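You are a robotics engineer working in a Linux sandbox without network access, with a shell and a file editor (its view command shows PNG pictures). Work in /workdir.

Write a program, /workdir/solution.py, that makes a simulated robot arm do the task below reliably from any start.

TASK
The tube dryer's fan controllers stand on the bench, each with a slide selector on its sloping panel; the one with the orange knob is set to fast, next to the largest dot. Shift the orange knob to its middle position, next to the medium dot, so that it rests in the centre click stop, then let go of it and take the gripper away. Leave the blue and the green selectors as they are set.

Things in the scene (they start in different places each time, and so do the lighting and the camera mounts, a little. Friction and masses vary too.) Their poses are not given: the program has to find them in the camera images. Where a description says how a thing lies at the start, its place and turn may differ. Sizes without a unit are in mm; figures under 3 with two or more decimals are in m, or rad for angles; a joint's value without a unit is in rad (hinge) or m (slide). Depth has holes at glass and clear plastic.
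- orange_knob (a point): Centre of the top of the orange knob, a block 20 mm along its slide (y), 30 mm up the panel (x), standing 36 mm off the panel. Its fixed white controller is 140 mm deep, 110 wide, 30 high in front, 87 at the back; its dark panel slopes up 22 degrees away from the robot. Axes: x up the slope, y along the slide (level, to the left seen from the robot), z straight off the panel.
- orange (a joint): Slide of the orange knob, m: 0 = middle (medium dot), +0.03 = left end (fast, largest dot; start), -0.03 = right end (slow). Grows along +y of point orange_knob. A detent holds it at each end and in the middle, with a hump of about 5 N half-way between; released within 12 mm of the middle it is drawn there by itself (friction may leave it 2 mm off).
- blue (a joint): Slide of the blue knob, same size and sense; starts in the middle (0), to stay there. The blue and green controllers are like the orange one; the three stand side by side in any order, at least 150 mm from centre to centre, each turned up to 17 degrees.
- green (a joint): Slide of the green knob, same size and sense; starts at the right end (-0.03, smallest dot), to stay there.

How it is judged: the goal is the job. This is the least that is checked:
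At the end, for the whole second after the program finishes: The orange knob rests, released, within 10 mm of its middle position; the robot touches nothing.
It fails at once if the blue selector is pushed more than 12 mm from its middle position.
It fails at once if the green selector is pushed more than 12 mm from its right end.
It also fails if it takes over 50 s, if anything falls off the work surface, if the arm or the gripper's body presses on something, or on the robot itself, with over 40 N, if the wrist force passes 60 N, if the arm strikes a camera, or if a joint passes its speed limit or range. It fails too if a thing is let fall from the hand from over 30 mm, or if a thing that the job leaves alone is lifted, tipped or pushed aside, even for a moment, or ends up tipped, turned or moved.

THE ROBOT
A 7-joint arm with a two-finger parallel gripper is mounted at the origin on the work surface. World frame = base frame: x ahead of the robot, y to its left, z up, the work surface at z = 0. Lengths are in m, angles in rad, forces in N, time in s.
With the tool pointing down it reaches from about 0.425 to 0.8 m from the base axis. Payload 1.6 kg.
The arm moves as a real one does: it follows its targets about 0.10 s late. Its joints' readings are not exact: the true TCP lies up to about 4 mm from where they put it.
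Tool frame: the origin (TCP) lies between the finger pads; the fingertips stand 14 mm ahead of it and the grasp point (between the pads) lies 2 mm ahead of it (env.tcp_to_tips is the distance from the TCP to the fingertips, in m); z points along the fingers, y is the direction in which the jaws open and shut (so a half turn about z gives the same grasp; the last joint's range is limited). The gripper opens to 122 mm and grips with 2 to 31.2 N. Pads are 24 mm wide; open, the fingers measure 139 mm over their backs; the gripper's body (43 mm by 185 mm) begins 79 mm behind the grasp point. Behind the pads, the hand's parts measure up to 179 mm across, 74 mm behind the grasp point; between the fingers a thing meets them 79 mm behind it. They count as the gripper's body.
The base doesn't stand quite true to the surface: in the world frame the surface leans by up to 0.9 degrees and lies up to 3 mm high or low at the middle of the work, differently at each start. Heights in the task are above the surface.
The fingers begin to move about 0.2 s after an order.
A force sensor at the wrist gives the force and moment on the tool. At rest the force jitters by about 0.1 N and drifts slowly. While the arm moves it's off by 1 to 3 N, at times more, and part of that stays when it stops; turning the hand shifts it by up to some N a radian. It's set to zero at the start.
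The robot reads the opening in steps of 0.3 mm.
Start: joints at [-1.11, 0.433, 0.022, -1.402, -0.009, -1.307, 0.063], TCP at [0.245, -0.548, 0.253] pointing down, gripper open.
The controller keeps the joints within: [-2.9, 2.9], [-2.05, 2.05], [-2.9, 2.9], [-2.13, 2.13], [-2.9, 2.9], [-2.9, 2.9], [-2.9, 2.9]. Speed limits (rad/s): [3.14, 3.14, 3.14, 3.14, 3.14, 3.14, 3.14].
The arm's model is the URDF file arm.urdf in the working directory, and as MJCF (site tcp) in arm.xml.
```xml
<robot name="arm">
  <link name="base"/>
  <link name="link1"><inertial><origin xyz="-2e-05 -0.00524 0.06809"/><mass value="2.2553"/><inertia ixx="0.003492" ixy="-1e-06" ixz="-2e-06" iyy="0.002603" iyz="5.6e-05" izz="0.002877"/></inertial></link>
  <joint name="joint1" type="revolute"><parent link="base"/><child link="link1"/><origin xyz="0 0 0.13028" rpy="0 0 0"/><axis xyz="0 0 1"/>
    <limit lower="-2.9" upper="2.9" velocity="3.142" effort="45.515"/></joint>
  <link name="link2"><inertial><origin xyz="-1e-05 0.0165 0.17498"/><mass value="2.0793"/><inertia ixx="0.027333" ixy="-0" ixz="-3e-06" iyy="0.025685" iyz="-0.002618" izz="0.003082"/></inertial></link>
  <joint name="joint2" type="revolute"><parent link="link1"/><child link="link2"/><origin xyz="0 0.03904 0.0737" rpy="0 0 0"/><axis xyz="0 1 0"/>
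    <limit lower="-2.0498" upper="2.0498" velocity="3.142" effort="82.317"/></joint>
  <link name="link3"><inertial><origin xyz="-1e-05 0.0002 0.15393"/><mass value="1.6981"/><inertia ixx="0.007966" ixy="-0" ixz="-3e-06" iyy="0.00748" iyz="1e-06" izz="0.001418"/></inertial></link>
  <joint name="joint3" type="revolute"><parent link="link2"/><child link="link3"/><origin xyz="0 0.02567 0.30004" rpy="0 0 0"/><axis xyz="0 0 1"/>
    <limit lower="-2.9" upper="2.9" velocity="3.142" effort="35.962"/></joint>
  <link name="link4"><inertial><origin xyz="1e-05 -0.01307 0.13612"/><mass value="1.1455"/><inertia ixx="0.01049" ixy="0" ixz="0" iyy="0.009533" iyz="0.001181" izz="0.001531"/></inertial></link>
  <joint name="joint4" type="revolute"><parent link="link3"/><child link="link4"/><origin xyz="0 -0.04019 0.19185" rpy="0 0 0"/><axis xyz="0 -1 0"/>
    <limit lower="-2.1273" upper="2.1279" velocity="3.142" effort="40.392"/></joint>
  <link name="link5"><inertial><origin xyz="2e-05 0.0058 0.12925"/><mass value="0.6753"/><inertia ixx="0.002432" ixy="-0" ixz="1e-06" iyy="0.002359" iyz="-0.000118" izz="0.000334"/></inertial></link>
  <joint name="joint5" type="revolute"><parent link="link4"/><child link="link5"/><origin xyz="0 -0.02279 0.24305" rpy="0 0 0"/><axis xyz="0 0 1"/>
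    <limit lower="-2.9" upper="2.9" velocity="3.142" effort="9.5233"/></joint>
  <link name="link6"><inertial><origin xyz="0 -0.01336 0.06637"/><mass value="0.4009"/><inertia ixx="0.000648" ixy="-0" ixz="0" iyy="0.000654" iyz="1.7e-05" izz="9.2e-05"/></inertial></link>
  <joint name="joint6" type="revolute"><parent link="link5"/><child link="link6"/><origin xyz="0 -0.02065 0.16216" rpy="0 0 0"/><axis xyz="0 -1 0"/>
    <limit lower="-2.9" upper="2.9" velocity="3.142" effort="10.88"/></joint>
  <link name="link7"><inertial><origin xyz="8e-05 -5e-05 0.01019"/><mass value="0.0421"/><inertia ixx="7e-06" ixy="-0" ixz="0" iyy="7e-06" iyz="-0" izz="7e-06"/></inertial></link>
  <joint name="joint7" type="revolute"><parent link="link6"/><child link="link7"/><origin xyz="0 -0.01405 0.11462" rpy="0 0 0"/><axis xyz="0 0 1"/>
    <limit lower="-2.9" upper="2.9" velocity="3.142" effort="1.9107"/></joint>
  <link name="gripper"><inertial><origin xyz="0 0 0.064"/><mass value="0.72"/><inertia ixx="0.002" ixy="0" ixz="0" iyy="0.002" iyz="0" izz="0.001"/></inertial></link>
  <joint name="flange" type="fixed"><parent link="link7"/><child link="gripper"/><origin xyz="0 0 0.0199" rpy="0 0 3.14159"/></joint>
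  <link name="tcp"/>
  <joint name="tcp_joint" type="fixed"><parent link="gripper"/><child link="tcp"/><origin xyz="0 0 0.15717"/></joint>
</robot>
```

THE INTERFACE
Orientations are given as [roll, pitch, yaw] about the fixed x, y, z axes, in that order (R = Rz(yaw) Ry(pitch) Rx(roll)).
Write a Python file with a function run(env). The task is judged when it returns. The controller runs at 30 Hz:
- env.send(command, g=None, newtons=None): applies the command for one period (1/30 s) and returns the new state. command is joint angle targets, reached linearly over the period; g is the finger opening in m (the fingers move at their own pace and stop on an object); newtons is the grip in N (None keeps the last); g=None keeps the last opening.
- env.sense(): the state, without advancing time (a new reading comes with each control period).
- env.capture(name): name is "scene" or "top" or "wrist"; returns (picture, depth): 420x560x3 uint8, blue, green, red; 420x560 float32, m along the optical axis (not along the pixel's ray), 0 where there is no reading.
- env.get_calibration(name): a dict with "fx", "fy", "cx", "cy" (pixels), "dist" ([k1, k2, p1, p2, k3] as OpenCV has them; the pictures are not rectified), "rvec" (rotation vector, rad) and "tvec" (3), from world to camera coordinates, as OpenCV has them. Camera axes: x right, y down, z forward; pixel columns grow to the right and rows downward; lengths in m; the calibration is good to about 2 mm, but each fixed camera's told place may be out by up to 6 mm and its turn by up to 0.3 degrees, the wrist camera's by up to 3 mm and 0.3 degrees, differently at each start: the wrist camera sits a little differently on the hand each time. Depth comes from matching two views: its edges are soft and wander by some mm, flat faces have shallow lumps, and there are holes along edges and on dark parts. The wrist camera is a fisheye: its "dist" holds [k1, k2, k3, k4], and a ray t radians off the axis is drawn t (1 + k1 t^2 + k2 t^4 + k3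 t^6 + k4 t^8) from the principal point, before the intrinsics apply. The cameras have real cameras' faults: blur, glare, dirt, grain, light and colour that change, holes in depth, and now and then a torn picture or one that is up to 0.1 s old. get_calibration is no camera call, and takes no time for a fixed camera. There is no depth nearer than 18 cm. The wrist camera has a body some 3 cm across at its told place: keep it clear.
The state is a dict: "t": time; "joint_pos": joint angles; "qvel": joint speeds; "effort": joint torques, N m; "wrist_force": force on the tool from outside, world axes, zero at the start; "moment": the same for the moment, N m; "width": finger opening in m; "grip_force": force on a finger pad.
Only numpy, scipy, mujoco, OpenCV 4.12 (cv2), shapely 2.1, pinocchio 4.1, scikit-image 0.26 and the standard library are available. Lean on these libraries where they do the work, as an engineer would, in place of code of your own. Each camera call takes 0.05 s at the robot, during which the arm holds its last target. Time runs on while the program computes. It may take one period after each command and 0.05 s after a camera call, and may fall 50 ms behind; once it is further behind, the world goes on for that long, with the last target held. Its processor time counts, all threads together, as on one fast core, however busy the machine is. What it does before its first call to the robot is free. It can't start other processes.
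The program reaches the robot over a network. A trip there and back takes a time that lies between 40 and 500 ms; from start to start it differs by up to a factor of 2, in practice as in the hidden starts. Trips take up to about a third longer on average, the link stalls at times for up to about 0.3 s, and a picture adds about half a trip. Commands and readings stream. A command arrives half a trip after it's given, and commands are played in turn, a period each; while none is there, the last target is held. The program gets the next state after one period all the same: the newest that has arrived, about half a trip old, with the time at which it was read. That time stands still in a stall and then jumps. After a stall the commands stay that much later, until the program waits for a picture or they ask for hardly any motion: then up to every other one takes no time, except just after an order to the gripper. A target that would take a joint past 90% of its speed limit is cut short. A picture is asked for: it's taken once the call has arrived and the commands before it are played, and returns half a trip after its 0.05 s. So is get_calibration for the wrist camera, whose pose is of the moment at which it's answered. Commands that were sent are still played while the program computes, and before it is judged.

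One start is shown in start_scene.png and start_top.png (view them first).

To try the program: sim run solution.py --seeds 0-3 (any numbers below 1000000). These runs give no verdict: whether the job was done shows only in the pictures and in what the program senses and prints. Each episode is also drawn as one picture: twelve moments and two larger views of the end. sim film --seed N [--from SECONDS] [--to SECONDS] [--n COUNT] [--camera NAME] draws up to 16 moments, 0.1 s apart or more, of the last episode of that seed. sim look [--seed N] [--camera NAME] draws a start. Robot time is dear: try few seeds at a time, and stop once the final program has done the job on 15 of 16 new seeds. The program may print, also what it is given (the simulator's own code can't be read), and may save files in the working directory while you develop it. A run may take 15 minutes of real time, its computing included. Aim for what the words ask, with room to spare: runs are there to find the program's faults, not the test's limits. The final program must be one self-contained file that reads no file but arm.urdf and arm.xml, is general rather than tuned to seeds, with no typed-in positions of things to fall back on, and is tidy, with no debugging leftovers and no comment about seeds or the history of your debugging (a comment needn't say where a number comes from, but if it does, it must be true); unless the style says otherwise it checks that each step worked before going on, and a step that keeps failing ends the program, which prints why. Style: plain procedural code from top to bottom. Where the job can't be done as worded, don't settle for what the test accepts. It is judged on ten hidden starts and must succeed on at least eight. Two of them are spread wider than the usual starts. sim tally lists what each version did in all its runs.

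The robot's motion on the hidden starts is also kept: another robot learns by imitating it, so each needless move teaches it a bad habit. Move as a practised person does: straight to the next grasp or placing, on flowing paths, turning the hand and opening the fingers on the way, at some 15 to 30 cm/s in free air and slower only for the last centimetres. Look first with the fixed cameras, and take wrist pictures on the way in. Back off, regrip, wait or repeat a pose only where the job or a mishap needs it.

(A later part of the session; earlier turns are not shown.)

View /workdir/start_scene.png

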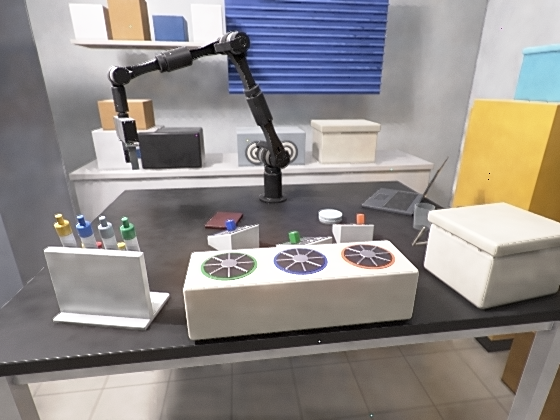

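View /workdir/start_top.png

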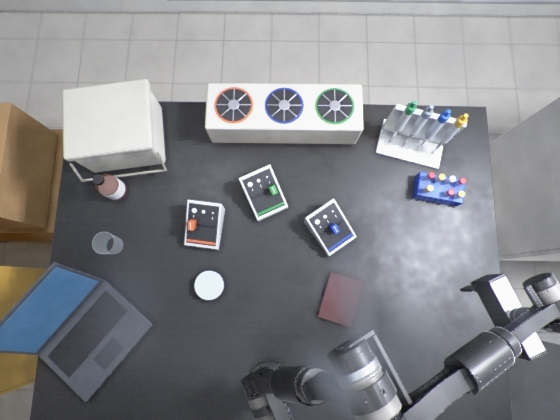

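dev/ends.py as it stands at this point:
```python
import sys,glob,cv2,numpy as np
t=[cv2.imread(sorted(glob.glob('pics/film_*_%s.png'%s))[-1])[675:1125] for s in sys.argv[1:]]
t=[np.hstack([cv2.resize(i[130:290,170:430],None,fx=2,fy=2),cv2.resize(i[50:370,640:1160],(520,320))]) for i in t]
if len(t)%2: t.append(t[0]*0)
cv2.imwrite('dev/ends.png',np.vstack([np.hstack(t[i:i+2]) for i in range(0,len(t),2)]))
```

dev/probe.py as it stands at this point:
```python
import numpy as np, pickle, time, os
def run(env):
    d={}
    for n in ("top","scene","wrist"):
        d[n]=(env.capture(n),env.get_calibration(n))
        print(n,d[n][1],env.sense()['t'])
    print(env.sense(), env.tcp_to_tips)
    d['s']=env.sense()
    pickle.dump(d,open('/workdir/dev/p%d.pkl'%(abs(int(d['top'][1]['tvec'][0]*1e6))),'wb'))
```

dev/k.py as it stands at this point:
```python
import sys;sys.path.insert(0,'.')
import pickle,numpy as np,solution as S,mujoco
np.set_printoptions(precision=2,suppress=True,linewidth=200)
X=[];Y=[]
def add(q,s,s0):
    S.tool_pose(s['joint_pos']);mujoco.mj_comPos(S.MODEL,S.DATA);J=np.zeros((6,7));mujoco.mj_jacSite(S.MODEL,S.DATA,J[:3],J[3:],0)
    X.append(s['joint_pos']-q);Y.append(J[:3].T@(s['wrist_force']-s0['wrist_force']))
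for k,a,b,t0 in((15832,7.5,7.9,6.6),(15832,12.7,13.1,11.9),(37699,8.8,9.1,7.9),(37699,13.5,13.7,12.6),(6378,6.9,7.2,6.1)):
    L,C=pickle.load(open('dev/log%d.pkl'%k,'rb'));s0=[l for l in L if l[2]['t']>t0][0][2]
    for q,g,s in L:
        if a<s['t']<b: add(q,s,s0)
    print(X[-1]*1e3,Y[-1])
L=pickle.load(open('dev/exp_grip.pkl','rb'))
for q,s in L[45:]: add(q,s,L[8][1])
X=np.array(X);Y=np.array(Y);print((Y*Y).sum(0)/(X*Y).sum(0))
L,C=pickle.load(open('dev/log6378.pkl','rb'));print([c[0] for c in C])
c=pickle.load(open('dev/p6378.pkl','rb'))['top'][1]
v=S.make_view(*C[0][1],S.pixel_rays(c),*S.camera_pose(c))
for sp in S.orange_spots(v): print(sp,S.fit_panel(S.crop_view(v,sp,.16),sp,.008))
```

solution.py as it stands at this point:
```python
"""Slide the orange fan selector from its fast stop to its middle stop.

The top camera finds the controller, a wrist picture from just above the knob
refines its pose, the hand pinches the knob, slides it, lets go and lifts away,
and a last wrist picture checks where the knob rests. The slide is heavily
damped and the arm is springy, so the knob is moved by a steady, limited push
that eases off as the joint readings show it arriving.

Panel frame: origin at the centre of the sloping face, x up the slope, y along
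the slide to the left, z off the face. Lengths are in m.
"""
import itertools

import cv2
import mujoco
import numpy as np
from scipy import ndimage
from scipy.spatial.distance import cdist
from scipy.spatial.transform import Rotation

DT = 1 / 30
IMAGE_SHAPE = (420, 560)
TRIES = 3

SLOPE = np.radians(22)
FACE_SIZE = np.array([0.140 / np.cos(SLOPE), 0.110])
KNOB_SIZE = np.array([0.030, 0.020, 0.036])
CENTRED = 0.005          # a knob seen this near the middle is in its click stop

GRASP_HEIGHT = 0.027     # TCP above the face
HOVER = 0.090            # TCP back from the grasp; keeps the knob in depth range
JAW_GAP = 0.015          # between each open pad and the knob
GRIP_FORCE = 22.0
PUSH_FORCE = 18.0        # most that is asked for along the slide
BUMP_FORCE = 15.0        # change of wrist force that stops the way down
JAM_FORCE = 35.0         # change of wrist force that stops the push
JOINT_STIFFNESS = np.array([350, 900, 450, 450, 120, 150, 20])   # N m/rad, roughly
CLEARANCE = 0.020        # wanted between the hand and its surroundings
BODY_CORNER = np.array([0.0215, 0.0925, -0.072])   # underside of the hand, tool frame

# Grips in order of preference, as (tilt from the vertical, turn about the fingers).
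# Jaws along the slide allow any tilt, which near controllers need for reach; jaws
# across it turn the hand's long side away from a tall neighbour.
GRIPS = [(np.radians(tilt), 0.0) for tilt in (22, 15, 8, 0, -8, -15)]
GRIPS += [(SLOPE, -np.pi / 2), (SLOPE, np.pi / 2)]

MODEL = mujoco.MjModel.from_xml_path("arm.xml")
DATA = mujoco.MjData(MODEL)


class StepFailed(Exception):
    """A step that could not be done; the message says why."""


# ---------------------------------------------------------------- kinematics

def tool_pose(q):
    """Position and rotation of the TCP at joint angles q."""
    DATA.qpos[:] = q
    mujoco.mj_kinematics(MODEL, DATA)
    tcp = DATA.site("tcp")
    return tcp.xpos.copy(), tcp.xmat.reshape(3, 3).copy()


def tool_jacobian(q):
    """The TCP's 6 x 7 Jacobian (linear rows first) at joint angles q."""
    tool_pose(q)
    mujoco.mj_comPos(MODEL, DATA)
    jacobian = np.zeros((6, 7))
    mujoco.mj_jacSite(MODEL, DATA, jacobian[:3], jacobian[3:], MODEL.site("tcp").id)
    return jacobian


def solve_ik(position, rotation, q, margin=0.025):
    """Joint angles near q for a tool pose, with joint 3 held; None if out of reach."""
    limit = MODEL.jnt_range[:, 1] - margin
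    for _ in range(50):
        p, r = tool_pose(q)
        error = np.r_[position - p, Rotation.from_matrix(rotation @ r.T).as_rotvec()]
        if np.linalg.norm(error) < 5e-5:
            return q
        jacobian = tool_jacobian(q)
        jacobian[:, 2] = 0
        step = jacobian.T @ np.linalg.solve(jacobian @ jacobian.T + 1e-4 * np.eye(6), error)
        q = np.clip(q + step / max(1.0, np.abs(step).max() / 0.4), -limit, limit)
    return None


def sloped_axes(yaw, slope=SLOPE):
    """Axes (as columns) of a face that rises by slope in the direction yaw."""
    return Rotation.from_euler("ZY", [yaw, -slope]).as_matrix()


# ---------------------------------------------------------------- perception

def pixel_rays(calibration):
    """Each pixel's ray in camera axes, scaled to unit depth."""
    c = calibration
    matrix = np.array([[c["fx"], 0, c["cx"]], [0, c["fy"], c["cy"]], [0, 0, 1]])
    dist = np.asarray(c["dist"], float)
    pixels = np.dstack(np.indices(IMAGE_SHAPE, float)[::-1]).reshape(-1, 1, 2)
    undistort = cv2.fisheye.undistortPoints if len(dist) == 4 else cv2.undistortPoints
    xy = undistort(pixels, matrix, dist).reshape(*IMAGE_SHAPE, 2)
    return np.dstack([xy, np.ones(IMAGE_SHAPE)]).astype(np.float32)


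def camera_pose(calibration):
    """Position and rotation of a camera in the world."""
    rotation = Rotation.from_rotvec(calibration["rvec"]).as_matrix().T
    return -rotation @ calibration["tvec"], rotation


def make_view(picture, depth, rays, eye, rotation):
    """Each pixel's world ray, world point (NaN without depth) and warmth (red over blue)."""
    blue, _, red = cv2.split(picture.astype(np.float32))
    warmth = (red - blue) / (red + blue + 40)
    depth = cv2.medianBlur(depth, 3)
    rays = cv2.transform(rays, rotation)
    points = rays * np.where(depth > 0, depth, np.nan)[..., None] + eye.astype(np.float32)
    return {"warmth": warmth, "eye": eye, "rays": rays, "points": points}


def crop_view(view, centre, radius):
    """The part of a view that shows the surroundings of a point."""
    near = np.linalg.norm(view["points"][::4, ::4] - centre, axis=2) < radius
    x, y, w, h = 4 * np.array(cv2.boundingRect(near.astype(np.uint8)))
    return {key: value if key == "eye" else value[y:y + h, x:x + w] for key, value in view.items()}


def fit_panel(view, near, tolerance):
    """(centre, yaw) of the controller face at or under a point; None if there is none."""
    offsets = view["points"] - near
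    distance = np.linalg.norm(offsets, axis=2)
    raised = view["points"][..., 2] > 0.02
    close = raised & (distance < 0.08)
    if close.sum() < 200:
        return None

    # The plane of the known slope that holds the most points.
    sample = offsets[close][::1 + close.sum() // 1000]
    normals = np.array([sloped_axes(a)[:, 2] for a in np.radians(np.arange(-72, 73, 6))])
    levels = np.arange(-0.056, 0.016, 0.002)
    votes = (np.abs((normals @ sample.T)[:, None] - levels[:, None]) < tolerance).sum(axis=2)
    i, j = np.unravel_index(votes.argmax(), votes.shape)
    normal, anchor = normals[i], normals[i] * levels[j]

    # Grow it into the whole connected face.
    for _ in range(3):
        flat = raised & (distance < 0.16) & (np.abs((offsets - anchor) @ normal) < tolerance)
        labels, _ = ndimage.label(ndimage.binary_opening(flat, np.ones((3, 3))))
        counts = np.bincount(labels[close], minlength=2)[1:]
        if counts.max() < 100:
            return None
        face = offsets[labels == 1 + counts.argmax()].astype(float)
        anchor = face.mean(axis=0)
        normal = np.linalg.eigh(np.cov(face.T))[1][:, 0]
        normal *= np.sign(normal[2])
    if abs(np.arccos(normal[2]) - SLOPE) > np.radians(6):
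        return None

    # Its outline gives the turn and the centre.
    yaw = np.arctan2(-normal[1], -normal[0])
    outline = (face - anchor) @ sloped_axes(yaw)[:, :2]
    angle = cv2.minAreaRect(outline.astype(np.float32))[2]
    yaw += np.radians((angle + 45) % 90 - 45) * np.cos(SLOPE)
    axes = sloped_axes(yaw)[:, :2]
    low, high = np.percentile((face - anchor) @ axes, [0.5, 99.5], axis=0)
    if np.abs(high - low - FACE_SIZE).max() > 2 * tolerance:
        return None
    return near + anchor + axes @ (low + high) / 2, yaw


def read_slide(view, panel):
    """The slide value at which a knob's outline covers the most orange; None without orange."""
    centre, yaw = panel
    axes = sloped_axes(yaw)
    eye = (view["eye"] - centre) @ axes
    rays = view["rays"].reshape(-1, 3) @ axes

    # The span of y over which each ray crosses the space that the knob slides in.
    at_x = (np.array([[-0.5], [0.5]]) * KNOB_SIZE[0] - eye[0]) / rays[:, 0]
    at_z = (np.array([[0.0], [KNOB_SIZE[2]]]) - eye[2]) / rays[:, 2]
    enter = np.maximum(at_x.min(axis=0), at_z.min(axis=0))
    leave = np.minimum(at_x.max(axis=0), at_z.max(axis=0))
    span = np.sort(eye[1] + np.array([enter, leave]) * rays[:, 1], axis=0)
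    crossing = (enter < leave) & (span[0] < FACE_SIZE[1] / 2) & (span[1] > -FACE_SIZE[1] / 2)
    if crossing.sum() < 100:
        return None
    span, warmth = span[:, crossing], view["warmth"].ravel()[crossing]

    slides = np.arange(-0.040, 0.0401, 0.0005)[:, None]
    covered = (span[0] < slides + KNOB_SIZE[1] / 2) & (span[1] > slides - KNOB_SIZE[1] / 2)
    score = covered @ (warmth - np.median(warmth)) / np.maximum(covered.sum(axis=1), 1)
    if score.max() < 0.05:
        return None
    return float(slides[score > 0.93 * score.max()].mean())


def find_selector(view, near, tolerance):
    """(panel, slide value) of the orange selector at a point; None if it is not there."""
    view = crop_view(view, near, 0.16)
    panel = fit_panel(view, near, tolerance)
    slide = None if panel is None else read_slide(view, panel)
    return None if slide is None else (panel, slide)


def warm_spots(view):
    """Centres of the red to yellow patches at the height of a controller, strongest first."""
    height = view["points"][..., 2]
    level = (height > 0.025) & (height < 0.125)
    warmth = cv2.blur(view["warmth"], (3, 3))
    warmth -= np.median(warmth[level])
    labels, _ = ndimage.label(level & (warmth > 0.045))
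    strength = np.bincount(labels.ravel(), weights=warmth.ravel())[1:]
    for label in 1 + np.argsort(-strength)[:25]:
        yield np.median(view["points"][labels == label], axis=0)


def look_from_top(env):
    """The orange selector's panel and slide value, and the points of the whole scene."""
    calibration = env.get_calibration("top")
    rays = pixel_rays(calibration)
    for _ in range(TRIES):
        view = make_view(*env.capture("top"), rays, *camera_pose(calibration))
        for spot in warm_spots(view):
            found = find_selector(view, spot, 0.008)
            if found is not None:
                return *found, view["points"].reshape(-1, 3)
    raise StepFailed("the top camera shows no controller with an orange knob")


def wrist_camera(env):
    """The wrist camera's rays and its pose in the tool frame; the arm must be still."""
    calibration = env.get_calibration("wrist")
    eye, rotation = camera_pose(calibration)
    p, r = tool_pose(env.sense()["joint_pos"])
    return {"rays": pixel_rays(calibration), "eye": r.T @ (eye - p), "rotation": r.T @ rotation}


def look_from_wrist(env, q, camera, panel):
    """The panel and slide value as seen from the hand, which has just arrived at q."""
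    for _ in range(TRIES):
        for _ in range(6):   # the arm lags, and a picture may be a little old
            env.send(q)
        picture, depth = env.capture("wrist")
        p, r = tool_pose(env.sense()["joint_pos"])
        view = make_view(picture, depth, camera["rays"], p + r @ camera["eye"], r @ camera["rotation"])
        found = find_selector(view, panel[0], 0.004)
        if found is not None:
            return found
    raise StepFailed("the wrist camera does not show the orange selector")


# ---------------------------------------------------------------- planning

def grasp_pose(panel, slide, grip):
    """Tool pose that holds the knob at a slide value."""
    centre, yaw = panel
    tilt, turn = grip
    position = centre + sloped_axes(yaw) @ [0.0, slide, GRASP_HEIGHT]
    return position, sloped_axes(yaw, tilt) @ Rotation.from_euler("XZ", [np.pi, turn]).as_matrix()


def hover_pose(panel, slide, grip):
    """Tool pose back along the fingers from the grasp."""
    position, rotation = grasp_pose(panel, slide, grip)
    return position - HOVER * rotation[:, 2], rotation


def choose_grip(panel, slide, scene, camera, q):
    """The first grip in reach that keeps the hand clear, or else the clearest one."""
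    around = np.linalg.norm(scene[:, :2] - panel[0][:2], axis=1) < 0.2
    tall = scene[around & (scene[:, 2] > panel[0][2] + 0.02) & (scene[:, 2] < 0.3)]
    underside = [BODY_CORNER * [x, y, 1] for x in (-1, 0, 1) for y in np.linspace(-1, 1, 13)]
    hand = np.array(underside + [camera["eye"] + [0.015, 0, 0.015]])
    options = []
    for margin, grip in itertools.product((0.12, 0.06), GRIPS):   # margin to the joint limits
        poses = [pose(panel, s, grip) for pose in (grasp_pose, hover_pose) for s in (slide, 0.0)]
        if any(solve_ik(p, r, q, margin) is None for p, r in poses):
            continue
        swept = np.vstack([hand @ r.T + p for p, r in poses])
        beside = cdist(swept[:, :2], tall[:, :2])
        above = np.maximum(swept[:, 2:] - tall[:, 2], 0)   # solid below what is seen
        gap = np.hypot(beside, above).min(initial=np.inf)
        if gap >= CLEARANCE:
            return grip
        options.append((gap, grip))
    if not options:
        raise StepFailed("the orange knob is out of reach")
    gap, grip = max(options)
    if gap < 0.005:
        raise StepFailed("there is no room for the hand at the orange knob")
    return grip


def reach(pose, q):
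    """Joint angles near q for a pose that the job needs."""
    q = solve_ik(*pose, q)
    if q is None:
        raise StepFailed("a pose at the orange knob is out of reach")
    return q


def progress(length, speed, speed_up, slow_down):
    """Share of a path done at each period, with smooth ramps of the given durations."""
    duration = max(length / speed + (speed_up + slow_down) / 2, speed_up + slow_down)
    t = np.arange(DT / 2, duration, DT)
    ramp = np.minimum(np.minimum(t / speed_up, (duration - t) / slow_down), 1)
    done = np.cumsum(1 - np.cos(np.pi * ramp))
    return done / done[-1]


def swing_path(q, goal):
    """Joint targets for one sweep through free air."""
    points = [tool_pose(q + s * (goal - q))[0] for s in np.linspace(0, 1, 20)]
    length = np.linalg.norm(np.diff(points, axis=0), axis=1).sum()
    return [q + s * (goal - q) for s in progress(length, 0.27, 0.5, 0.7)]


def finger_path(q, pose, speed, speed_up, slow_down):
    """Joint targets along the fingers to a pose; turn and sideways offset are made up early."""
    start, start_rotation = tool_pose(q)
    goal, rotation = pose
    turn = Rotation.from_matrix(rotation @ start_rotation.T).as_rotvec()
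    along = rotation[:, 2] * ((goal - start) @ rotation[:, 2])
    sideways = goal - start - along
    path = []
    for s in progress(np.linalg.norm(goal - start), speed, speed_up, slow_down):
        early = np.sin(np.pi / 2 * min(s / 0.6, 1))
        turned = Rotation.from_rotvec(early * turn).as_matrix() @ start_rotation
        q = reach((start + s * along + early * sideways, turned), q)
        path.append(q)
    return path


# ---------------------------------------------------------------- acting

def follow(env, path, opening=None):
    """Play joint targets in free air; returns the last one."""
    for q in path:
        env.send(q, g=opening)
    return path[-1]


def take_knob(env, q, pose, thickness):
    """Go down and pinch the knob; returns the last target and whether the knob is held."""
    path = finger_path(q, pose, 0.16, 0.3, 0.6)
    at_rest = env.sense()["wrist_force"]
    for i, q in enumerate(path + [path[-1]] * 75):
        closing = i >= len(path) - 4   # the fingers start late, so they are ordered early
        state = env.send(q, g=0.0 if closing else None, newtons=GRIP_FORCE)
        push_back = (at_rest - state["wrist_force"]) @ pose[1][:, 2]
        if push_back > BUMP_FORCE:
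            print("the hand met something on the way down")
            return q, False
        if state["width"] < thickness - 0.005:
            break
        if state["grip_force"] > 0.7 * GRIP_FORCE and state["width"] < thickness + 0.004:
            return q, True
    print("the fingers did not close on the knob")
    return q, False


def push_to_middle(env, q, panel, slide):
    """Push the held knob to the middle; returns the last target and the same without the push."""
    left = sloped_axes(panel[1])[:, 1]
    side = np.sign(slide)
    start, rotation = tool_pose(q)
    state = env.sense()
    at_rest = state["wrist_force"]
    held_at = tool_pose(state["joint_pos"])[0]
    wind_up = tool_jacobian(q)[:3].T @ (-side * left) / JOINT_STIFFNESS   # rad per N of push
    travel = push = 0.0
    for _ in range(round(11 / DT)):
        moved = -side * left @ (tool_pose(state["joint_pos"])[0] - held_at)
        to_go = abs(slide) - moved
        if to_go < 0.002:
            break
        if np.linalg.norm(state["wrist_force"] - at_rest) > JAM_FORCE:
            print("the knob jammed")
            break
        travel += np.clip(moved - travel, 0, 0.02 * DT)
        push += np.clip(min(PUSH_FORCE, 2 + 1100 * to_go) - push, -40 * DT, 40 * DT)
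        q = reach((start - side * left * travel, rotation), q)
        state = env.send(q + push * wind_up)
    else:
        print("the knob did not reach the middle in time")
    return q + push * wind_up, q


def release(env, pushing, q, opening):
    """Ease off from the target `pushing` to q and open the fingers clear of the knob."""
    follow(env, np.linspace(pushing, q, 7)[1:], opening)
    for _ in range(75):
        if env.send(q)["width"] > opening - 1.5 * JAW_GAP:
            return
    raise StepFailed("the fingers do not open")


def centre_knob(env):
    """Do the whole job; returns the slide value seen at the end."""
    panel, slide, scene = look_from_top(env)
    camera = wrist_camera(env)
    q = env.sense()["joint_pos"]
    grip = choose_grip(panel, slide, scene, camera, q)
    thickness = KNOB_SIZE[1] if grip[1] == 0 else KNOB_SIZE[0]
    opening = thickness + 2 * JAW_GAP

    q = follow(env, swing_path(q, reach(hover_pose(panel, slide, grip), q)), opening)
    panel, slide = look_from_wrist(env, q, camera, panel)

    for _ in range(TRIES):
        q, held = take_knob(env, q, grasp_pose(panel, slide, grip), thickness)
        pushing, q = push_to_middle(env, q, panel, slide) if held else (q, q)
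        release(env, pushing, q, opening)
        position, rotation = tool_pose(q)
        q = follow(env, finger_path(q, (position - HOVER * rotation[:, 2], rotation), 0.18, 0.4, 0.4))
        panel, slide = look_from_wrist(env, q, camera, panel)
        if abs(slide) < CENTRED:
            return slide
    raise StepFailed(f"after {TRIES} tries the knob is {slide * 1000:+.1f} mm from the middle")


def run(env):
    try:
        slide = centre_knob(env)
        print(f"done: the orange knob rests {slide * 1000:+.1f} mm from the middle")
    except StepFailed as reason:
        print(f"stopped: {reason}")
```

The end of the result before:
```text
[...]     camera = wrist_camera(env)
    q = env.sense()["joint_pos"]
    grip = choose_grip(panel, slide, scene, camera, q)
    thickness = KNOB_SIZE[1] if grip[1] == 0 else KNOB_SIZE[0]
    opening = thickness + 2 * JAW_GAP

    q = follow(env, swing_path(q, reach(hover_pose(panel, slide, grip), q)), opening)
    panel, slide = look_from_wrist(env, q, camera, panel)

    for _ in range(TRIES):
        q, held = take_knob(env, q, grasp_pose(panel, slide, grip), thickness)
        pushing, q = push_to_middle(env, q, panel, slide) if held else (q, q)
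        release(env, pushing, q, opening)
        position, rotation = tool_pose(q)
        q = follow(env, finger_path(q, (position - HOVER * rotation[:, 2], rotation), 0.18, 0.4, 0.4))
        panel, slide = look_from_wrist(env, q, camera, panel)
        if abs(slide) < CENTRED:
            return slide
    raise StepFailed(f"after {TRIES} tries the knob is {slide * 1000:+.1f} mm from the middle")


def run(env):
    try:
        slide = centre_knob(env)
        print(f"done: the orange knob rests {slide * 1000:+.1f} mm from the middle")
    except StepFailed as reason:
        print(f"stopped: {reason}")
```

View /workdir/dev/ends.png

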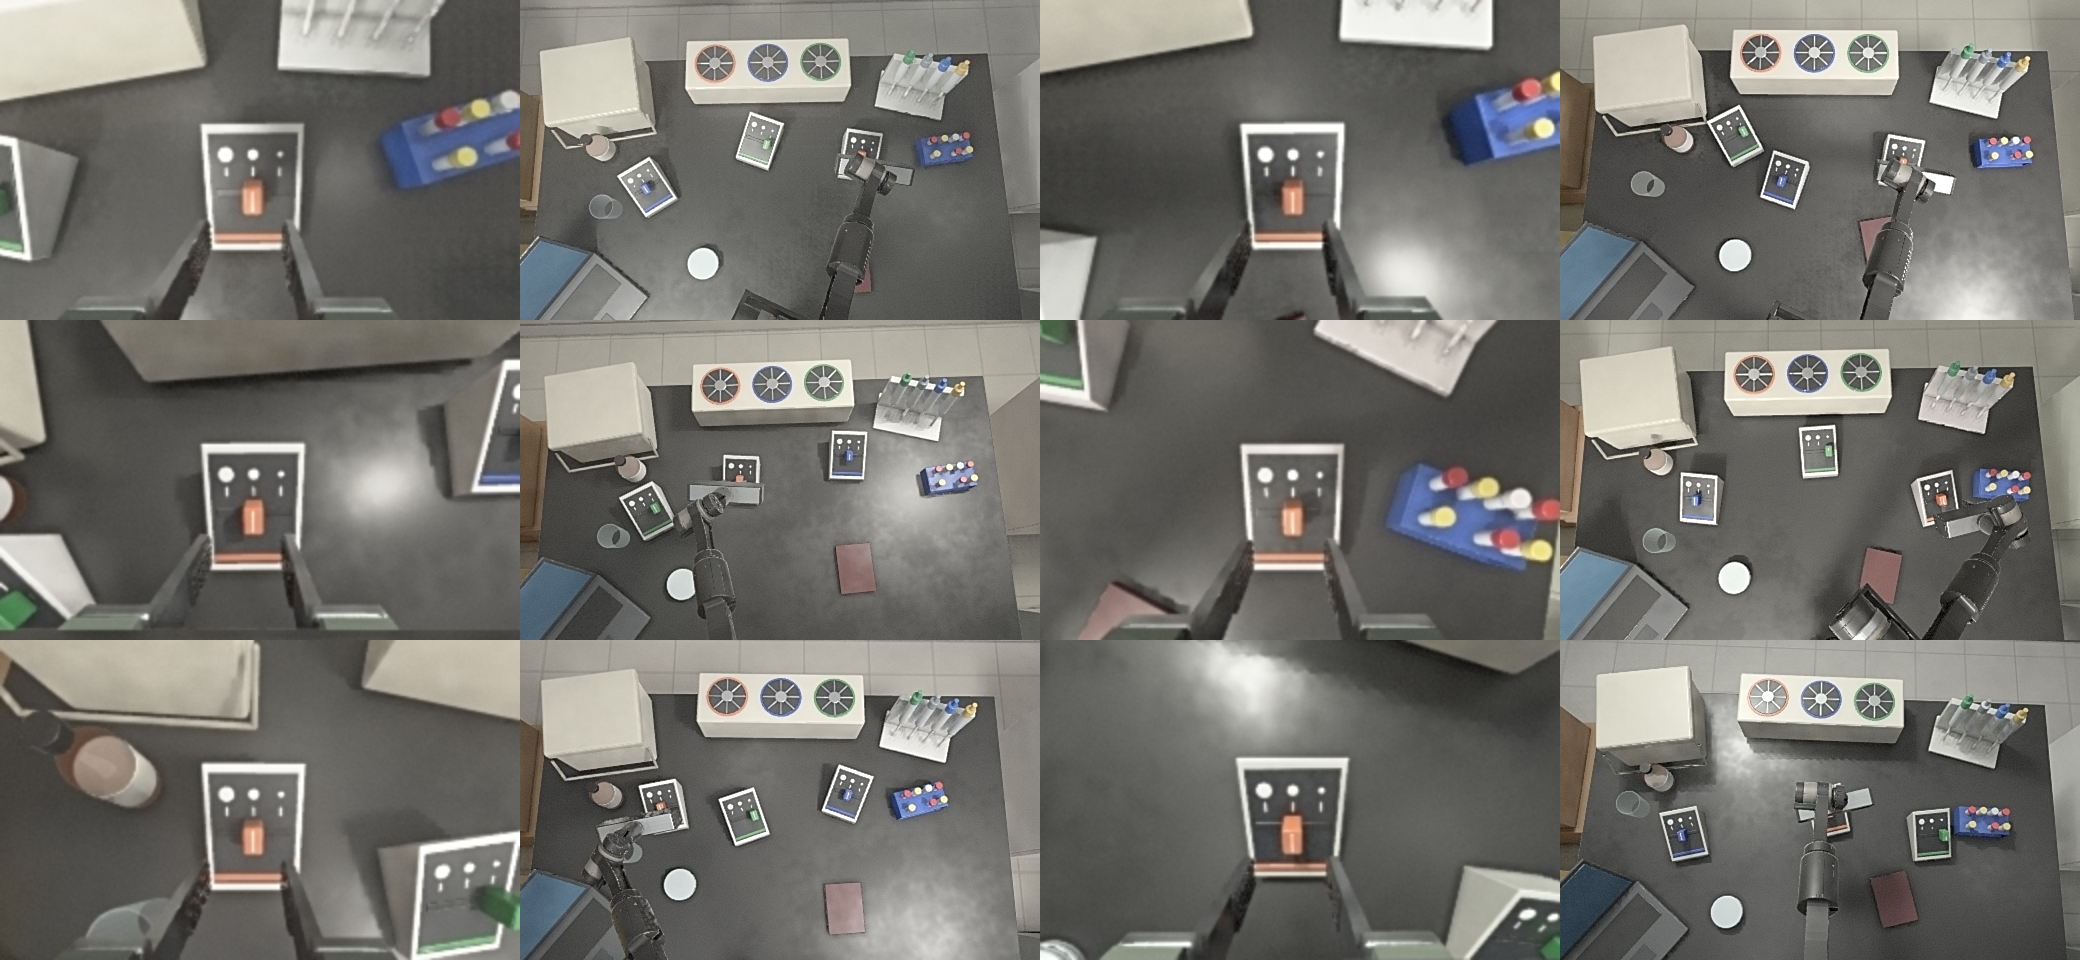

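```bash
cd /workdir; python - <<'E'
s=open('solution.py').read()
def rep(a,b):
    global s
    assert s.count(a)==1,a
    s=s.replace(a,b)
rep('''BUMP_FORCE =''','''PUSH_TAPER = 1100.0      # N per m still to go, as the knob nears the middle
PUSH_FLOOR = 2.0         # N left at the very end, against friction
PUSH_RAMP = 40.0         # N/s
PUSH_SPEED = 0.02        # fastest that the target follows the knob, m/s
PUSH_TIME = 11.0         # s allowed for the push
BUMP_FORCE =''')
rep("round(11 / DT)","round(PUSH_TIME / DT)")
rep("        if to_go < 0.002:\n","        if to_go < 0.002:   # the reading is late, and the detent draws the knob in\n")
rep("0, 0.02 * DT)","0, PUSH_SPEED * DT)")
rep("        push += np.clip(min(PUSH_FORCE, 2 + 1100 * to_go) - push, -40 * DT, 40 * DT)\n","        wanted = min(PUSH_FORCE, PUSH_FLOOR + PUSH_TAPER * to_go)\n        push += np.clip(wanted - push, -PUSH_RAMP * DT, PUSH_RAMP * DT)\n")
rep("Play joint targets in free air;","Play joint targets;")
rep("\nGRASP_HEIGHT","MIN_CONTRAST = 0.05      # warmth by which an orange knob stands out from its panel\n\nGRASP_HEIGHT")
rep("score.max() < 0.05","score.max() < MIN_CONTRAST")
rep('''face at or under a point; None if there is none."""''','''face at or under a point; None if there is none.

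    tolerance is how far this camera's depth points stray from a flat face.
    """''')
open('solution.py','w').write(s)
E
cat > dev/m.py <<'E'
import pickle,glob,numpy as np,cv2
exec(open('solution.py').read().replace("    if np.abs(high - low","    print(((high-low-FACE_SIZE)*1e3).round(1),np.degrees(np.arccos(normal[2])).round(1),end='; ')\n    if np.abs(high - low"))
class E:
    def __init__(s,d): s.d=d
    def get_calibration(s,n): return s.d[n][1]
    def capture(s,n): return s.d[n][0]
    def sense(s): return s.d['s']
for k in (15832,37699,6378):
    d=pickle.load(open('dev/p%d.pkl'%k,'rb'));p,_,_=look_from_top(E(d));cam=wrist_camera(E(d));print('wrist',end=' ')
    for n,im,st in pickle.load(open('dev/log%d.pkl'%k,'rb'))[1][1:]:
        a,r=tool_pose(st['joint_pos']);find_selector(make_view(*im,cam['rays'],a+r@cam['eye'],r@cam['rotation']),p[0],.004)
    print()
for f in glob.glob('dev/h*.pkl'):
    d=pickle.load(open(f,'rb'));p,_,_=look_from_top(E(d));c=d['wrist'][1];print('wrist',end=' ');find_selector(make_view(*d['wrist'][0],pixel_rays(c),*camera_pose(c)),p[0],.004);print()
E
python dev/m.py
```

```text
[-1.9 -3.4] 21.6; wrist [-2.9 -1.8] 21.5; [-2.3 -1.1] 21.5; 
[-1.6 -3. ] 22.4; wrist [-1.6 -1.5] 22.0; [-1.2 -0.8] 22.0; 
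[-2.2 -2.2] 22.5; wrist [-2.3 -1.1] 22.8; [-3.3 -1.7] 22.8; 
[-0.9 -4.1] 21.3; wrist [-3.7 -1.6] 21.7; 
[-2.8 -2.5] 21.4; wrist [-3.2 -1.5] 21.4; 
[-5.4 -5.2] 22.4; wrist [-3.5 -1.4] 22.8; 
[-2.8 -3.5] 22.4; wrist [-2.5 -1. ] 21.8;
```

```bash
cd /workdir; sed -i 's/\.max() > 2 \* tolerance:/.max() > tolerance + 0.008:/' solution.py; sim run solution.py --seeds 200-207 | grep -v -e drawn -e printed; python dev/ends.py 200 201 202 203 204 205 206 207
```

View /workdir/dev/ends.png

```text
seed 200: ran (15.63 s)
  peaks (forces smoothed over 0.04 s; joint_speed as a share of its limit): {'wrist_N': 16.75, 'joint_speed': 0.42}
    done: the orange knob rests +0.0 mm from the middle
seed 201: ran (12.73 s)
  peaks (forces smoothed over 0.04 s; joint_speed as a share of its limit): {'wrist_N': 24.21, 'joint_speed': 0.18}
    done: the orange knob rests +0.0 mm from the middle
seed 202: ran (14.5 s, 0.05 s of it while the program computed)
  peaks (forces smoothed over 0.04 s; joint_speed as a share of its limit): {'wrist_N': 23.08, 'joint_speed': 0.23}
    done: the orange knob rests -0.7 mm from the middle
seed 203: ran (15.32 s, 0.05 s of it while the program computed)
  peaks (forces smoothed over 0.04 s; joint_speed as a share of its limit): {'wrist_N': 19.94, 'joint_speed': 0.26}
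    done: the orange knob rests +0.3 mm from the middle
seed 204: ran (12.77 s)
  peaks (forces smoothed over 0.04 s; joint_speed as a share of its limit): {'wrist_N': 18.25, 'joint_speed': 0.27}
    done: the orange knob rests +0.0 mm from the middle
seed 205: ran (12.28 s)
  peaks (forces smoothed over 0.04 s; joint_speed as a share of its limit): {'wrist_N': 17.28, 'joint_speed': 0.33}
    done: the orange knob rests +0.5 mm from the middle
seed 206: ran (13.95 s)
  peaks (forces smoothed over 0.04 s; joint_speed as a share of its limit): {'wrist_N': 15.66, 'joint_speed': 0.19}
    done: the orange knob rests -0.5 mm from the middle
seed 207: ran (12.62 s)
  peaks (forces smoothed over 0.04 s; joint_speed as a share of its limit): {'wrist_N': 14.69, 'joint_speed': 0.21}
    done: the orange knob rests +0.5 mm from the middle
8 run
```

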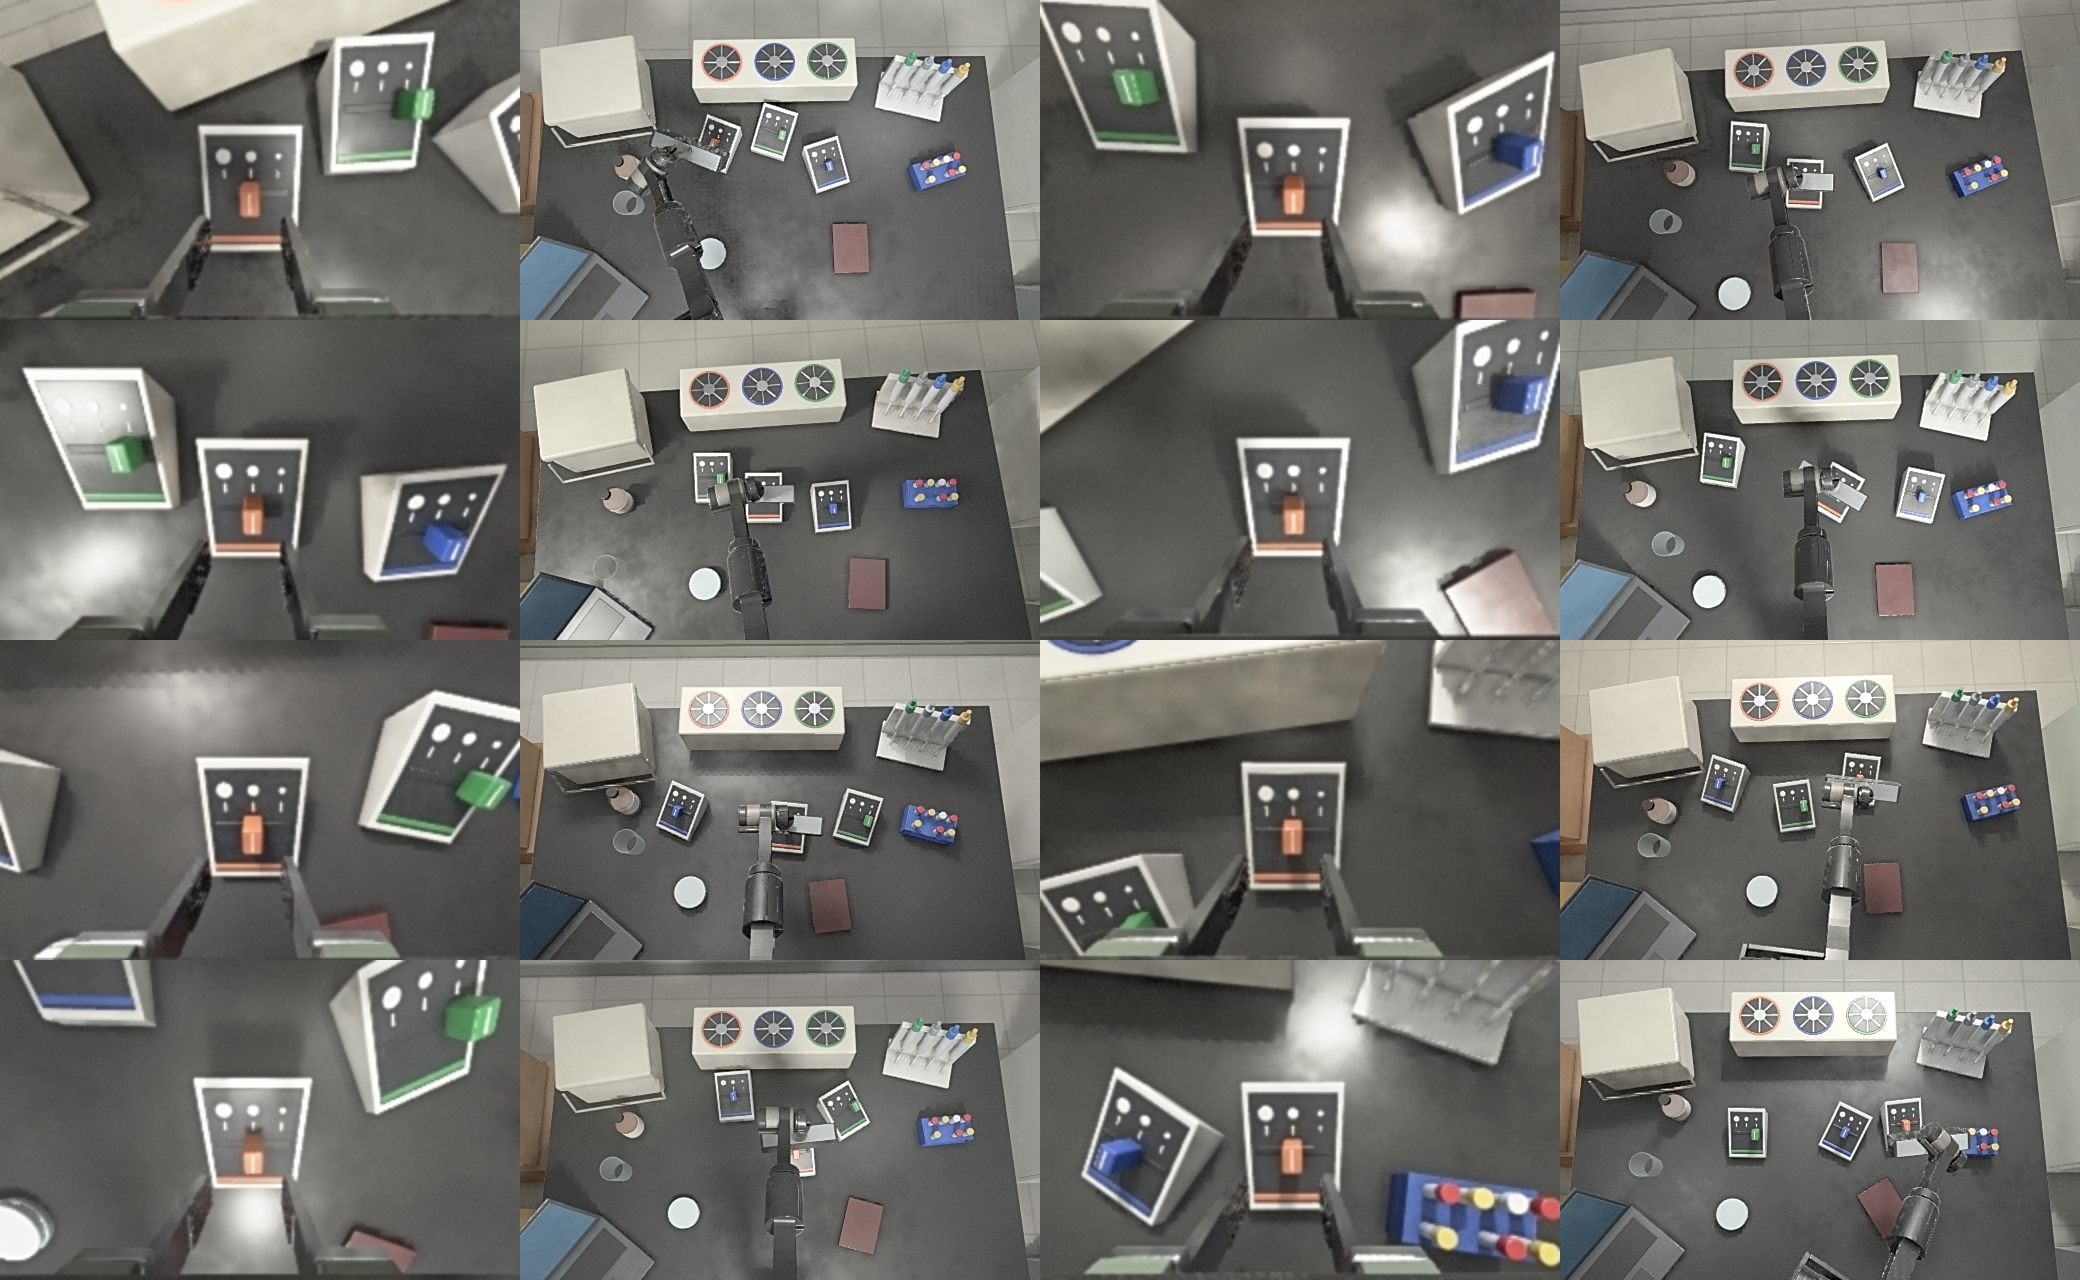

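```bash
cd /workdir; sim run solution.py --seeds 208-215 | grep -v -e drawn -e printed; python dev/ends.py 208 209 210 211 212 213 214 215; sim tally
```

View /workdir/dev/ends.png

```text
seed 208: ran (13.49 s)
  peaks (forces smoothed over 0.04 s; joint_speed as a share of its limit): {'wrist_N': 16.74, 'joint_speed': 0.17}
    done: the orange knob rests -1.2 mm from the middle
seed 209: ran (13.98 s, 0.05 s of it while the program computed)
  peaks (forces smoothed over 0.04 s; joint_speed as a share of its limit): {'wrist_N': 21.13, 'joint_speed': 0.22}
    done: the orange knob rests -1.0 mm from the middle
seed 210: ran (13.97 s)
  peaks (forces smoothed over 0.04 s; joint_speed as a share of its limit): {'wrist_N': 19.79, 'joint_speed': 0.48}
    done: the orange knob rests +0.5 mm from the middle
seed 211: ran (16.7 s)
  peaks (forces smoothed over 0.04 s; joint_speed as a share of its limit): {'wrist_N': 25.56, 'joint_speed': 0.32}
    done: the orange knob rests +0.5 mm from the middle
seed 212: ran (13.01 s)
  peaks (forces smoothed over 0.04 s; joint_speed as a share of its limit): {'wrist_N': 22.76, 'joint_speed': 0.2}
    done: the orange knob rests -1.0 mm from the middle
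seed 213: ran (13.12 s)
  peaks (forces smoothed over 0.04 s; joint_speed as a share of its limit): {'wrist_N': 17.64, 'joint_speed': 0.2}
    done: the orange knob rests -0.2 mm from the middle
seed 214: ran (14.11 s)
  peaks (forces smoothed over 0.04 s; joint_speed as a share of its limit): {'wrist_N': 13.16, 'joint_speed': 0.45}
    done: the orange knob rests +2.0 mm from the middle
seed 215: ran (14.88 s, 0.05 s of it while the program computed)
  peaks (forces smoothed over 0.04 s; joint_speed as a share of its limit): {'wrist_N': 20.02, 'joint_speed': 0.28}
    done: the orange knob rests -0.7 mm from the middle
8 run
version 1, dev/probe.py: 6 runs, on seeds 0-5; peak wrist force 0 N, highest fall 0 mm, largest shift of a thing to be left alone 0 mm
version 2, dev/v0.py: 4 runs, on seeds 0-3; peak wrist force 2 N, highest fall 0 mm, largest shift of a thing to be left alone 0 mm
version 3, dev/t.py: 3 runs, on seeds 1-3; peak wrist force 30 N, highest fall 0 mm, largest shift of a thing to be left alone 0 mm
version 4, dev/t.py: 1 runs, on seeds 3; peak wrist force 22 N, highest fall 0 mm, largest shift of a thing to be left alone 0 mm
version 5, dev/t.py: 1 runs, on seeds 3; peak wrist force 18 N, highest fall 0 mm, largest shift of a thing to be left alone 0 mm
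version 6, dev/t.py: 3 runs, on seeds 1-3; peak wrist force 20 N, highest fall 0 mm, largest shift of a thing to be left alone 0 mm
version 7, solution.py: 6 runs, on seeds 100-105; peak wrist force 27 N, highest fall 0 mm, largest shift of a thing to be left alone 0 mm
version 8, solution.py as it stands: 16 runs, on seeds 200-215; peak wrist force 26 N, highest fall 0 mm, largest shift of a thing to be left alone 0 mm
```

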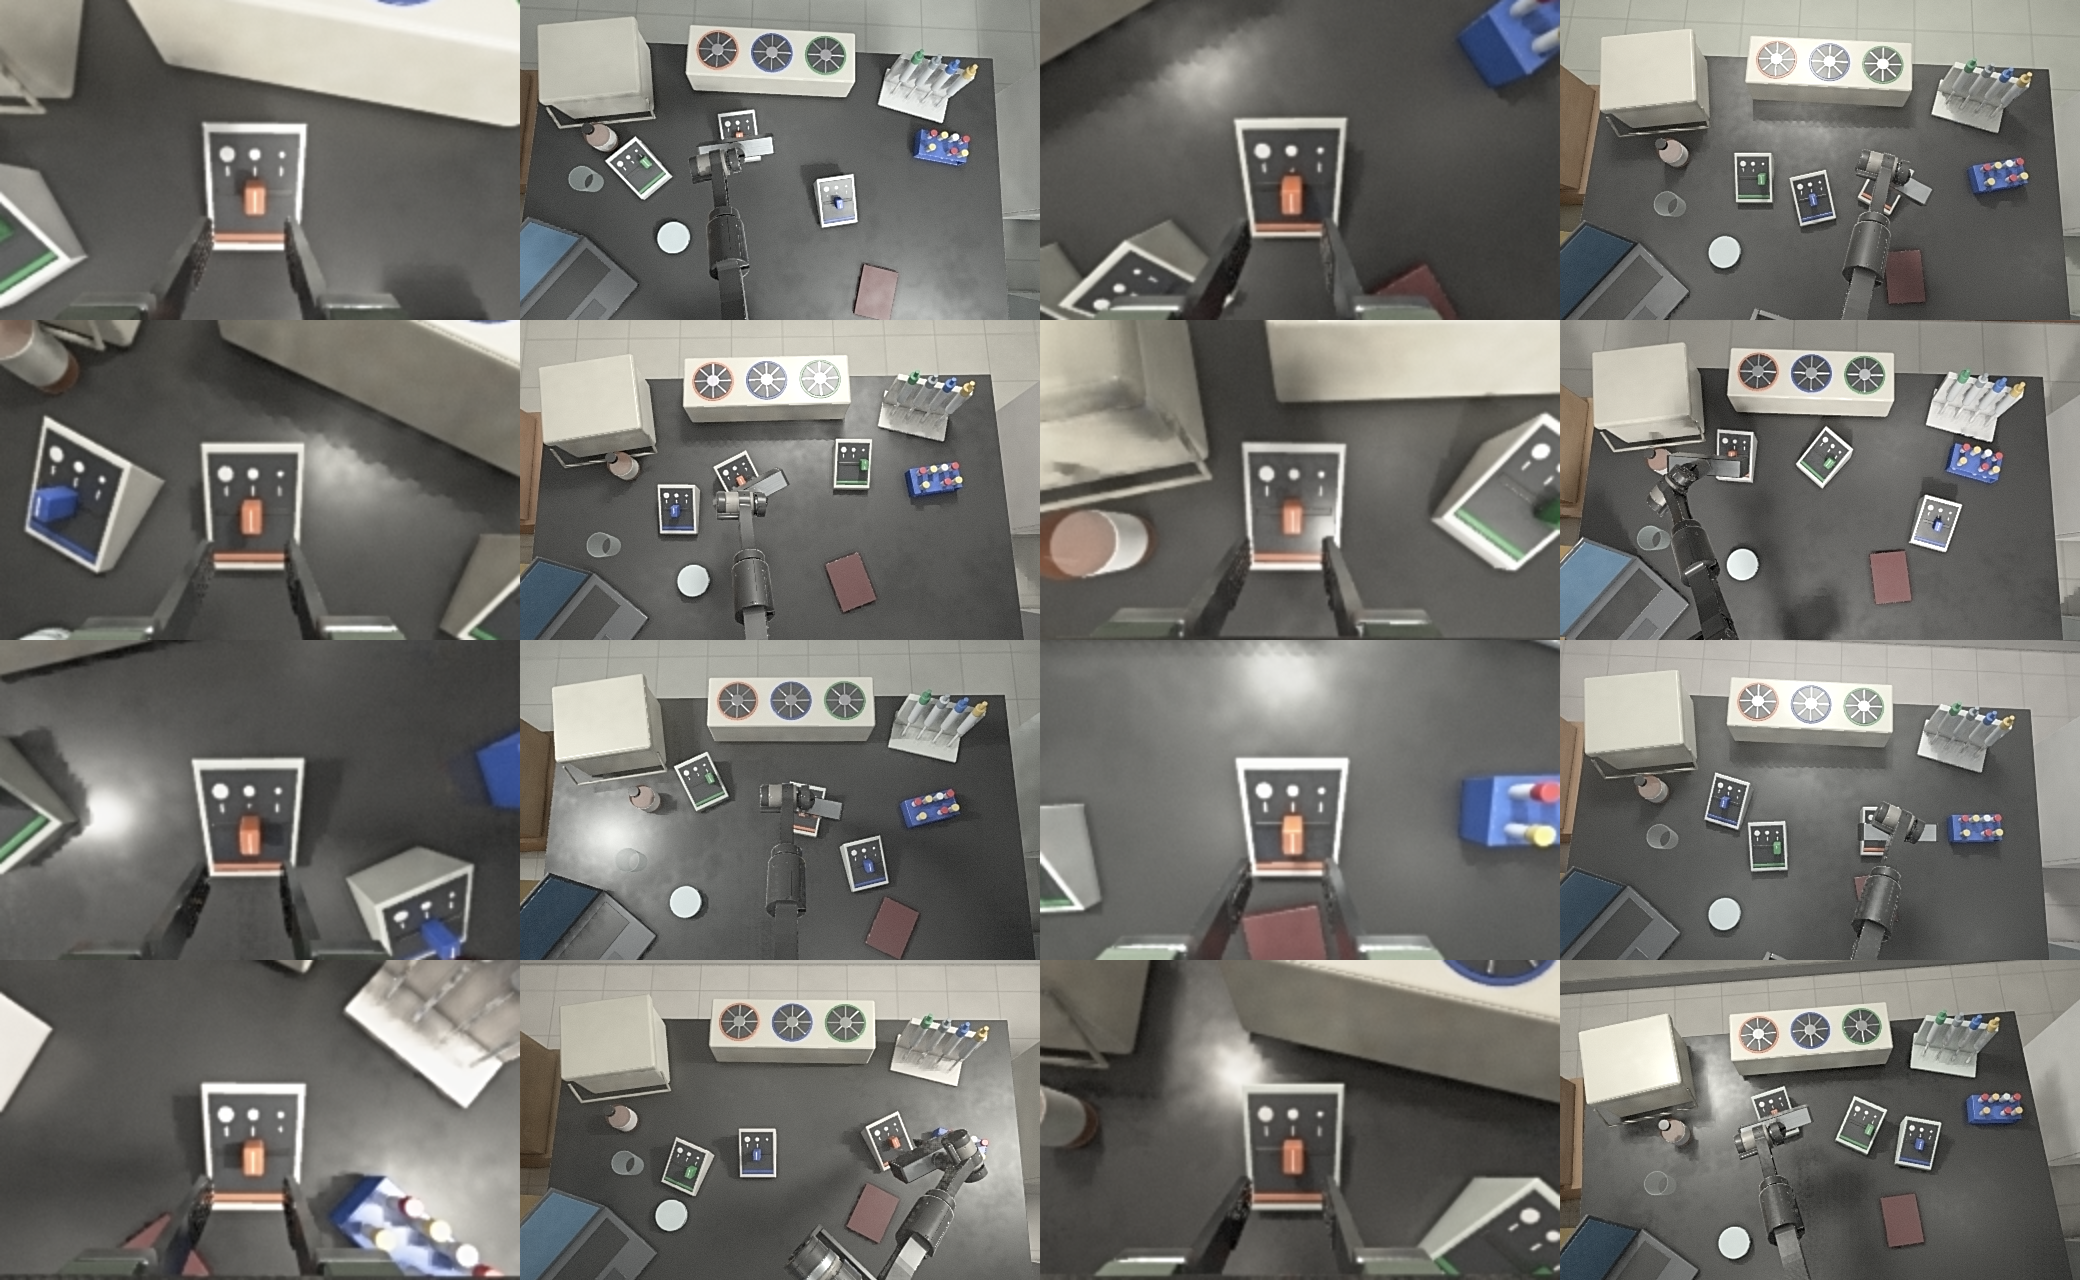

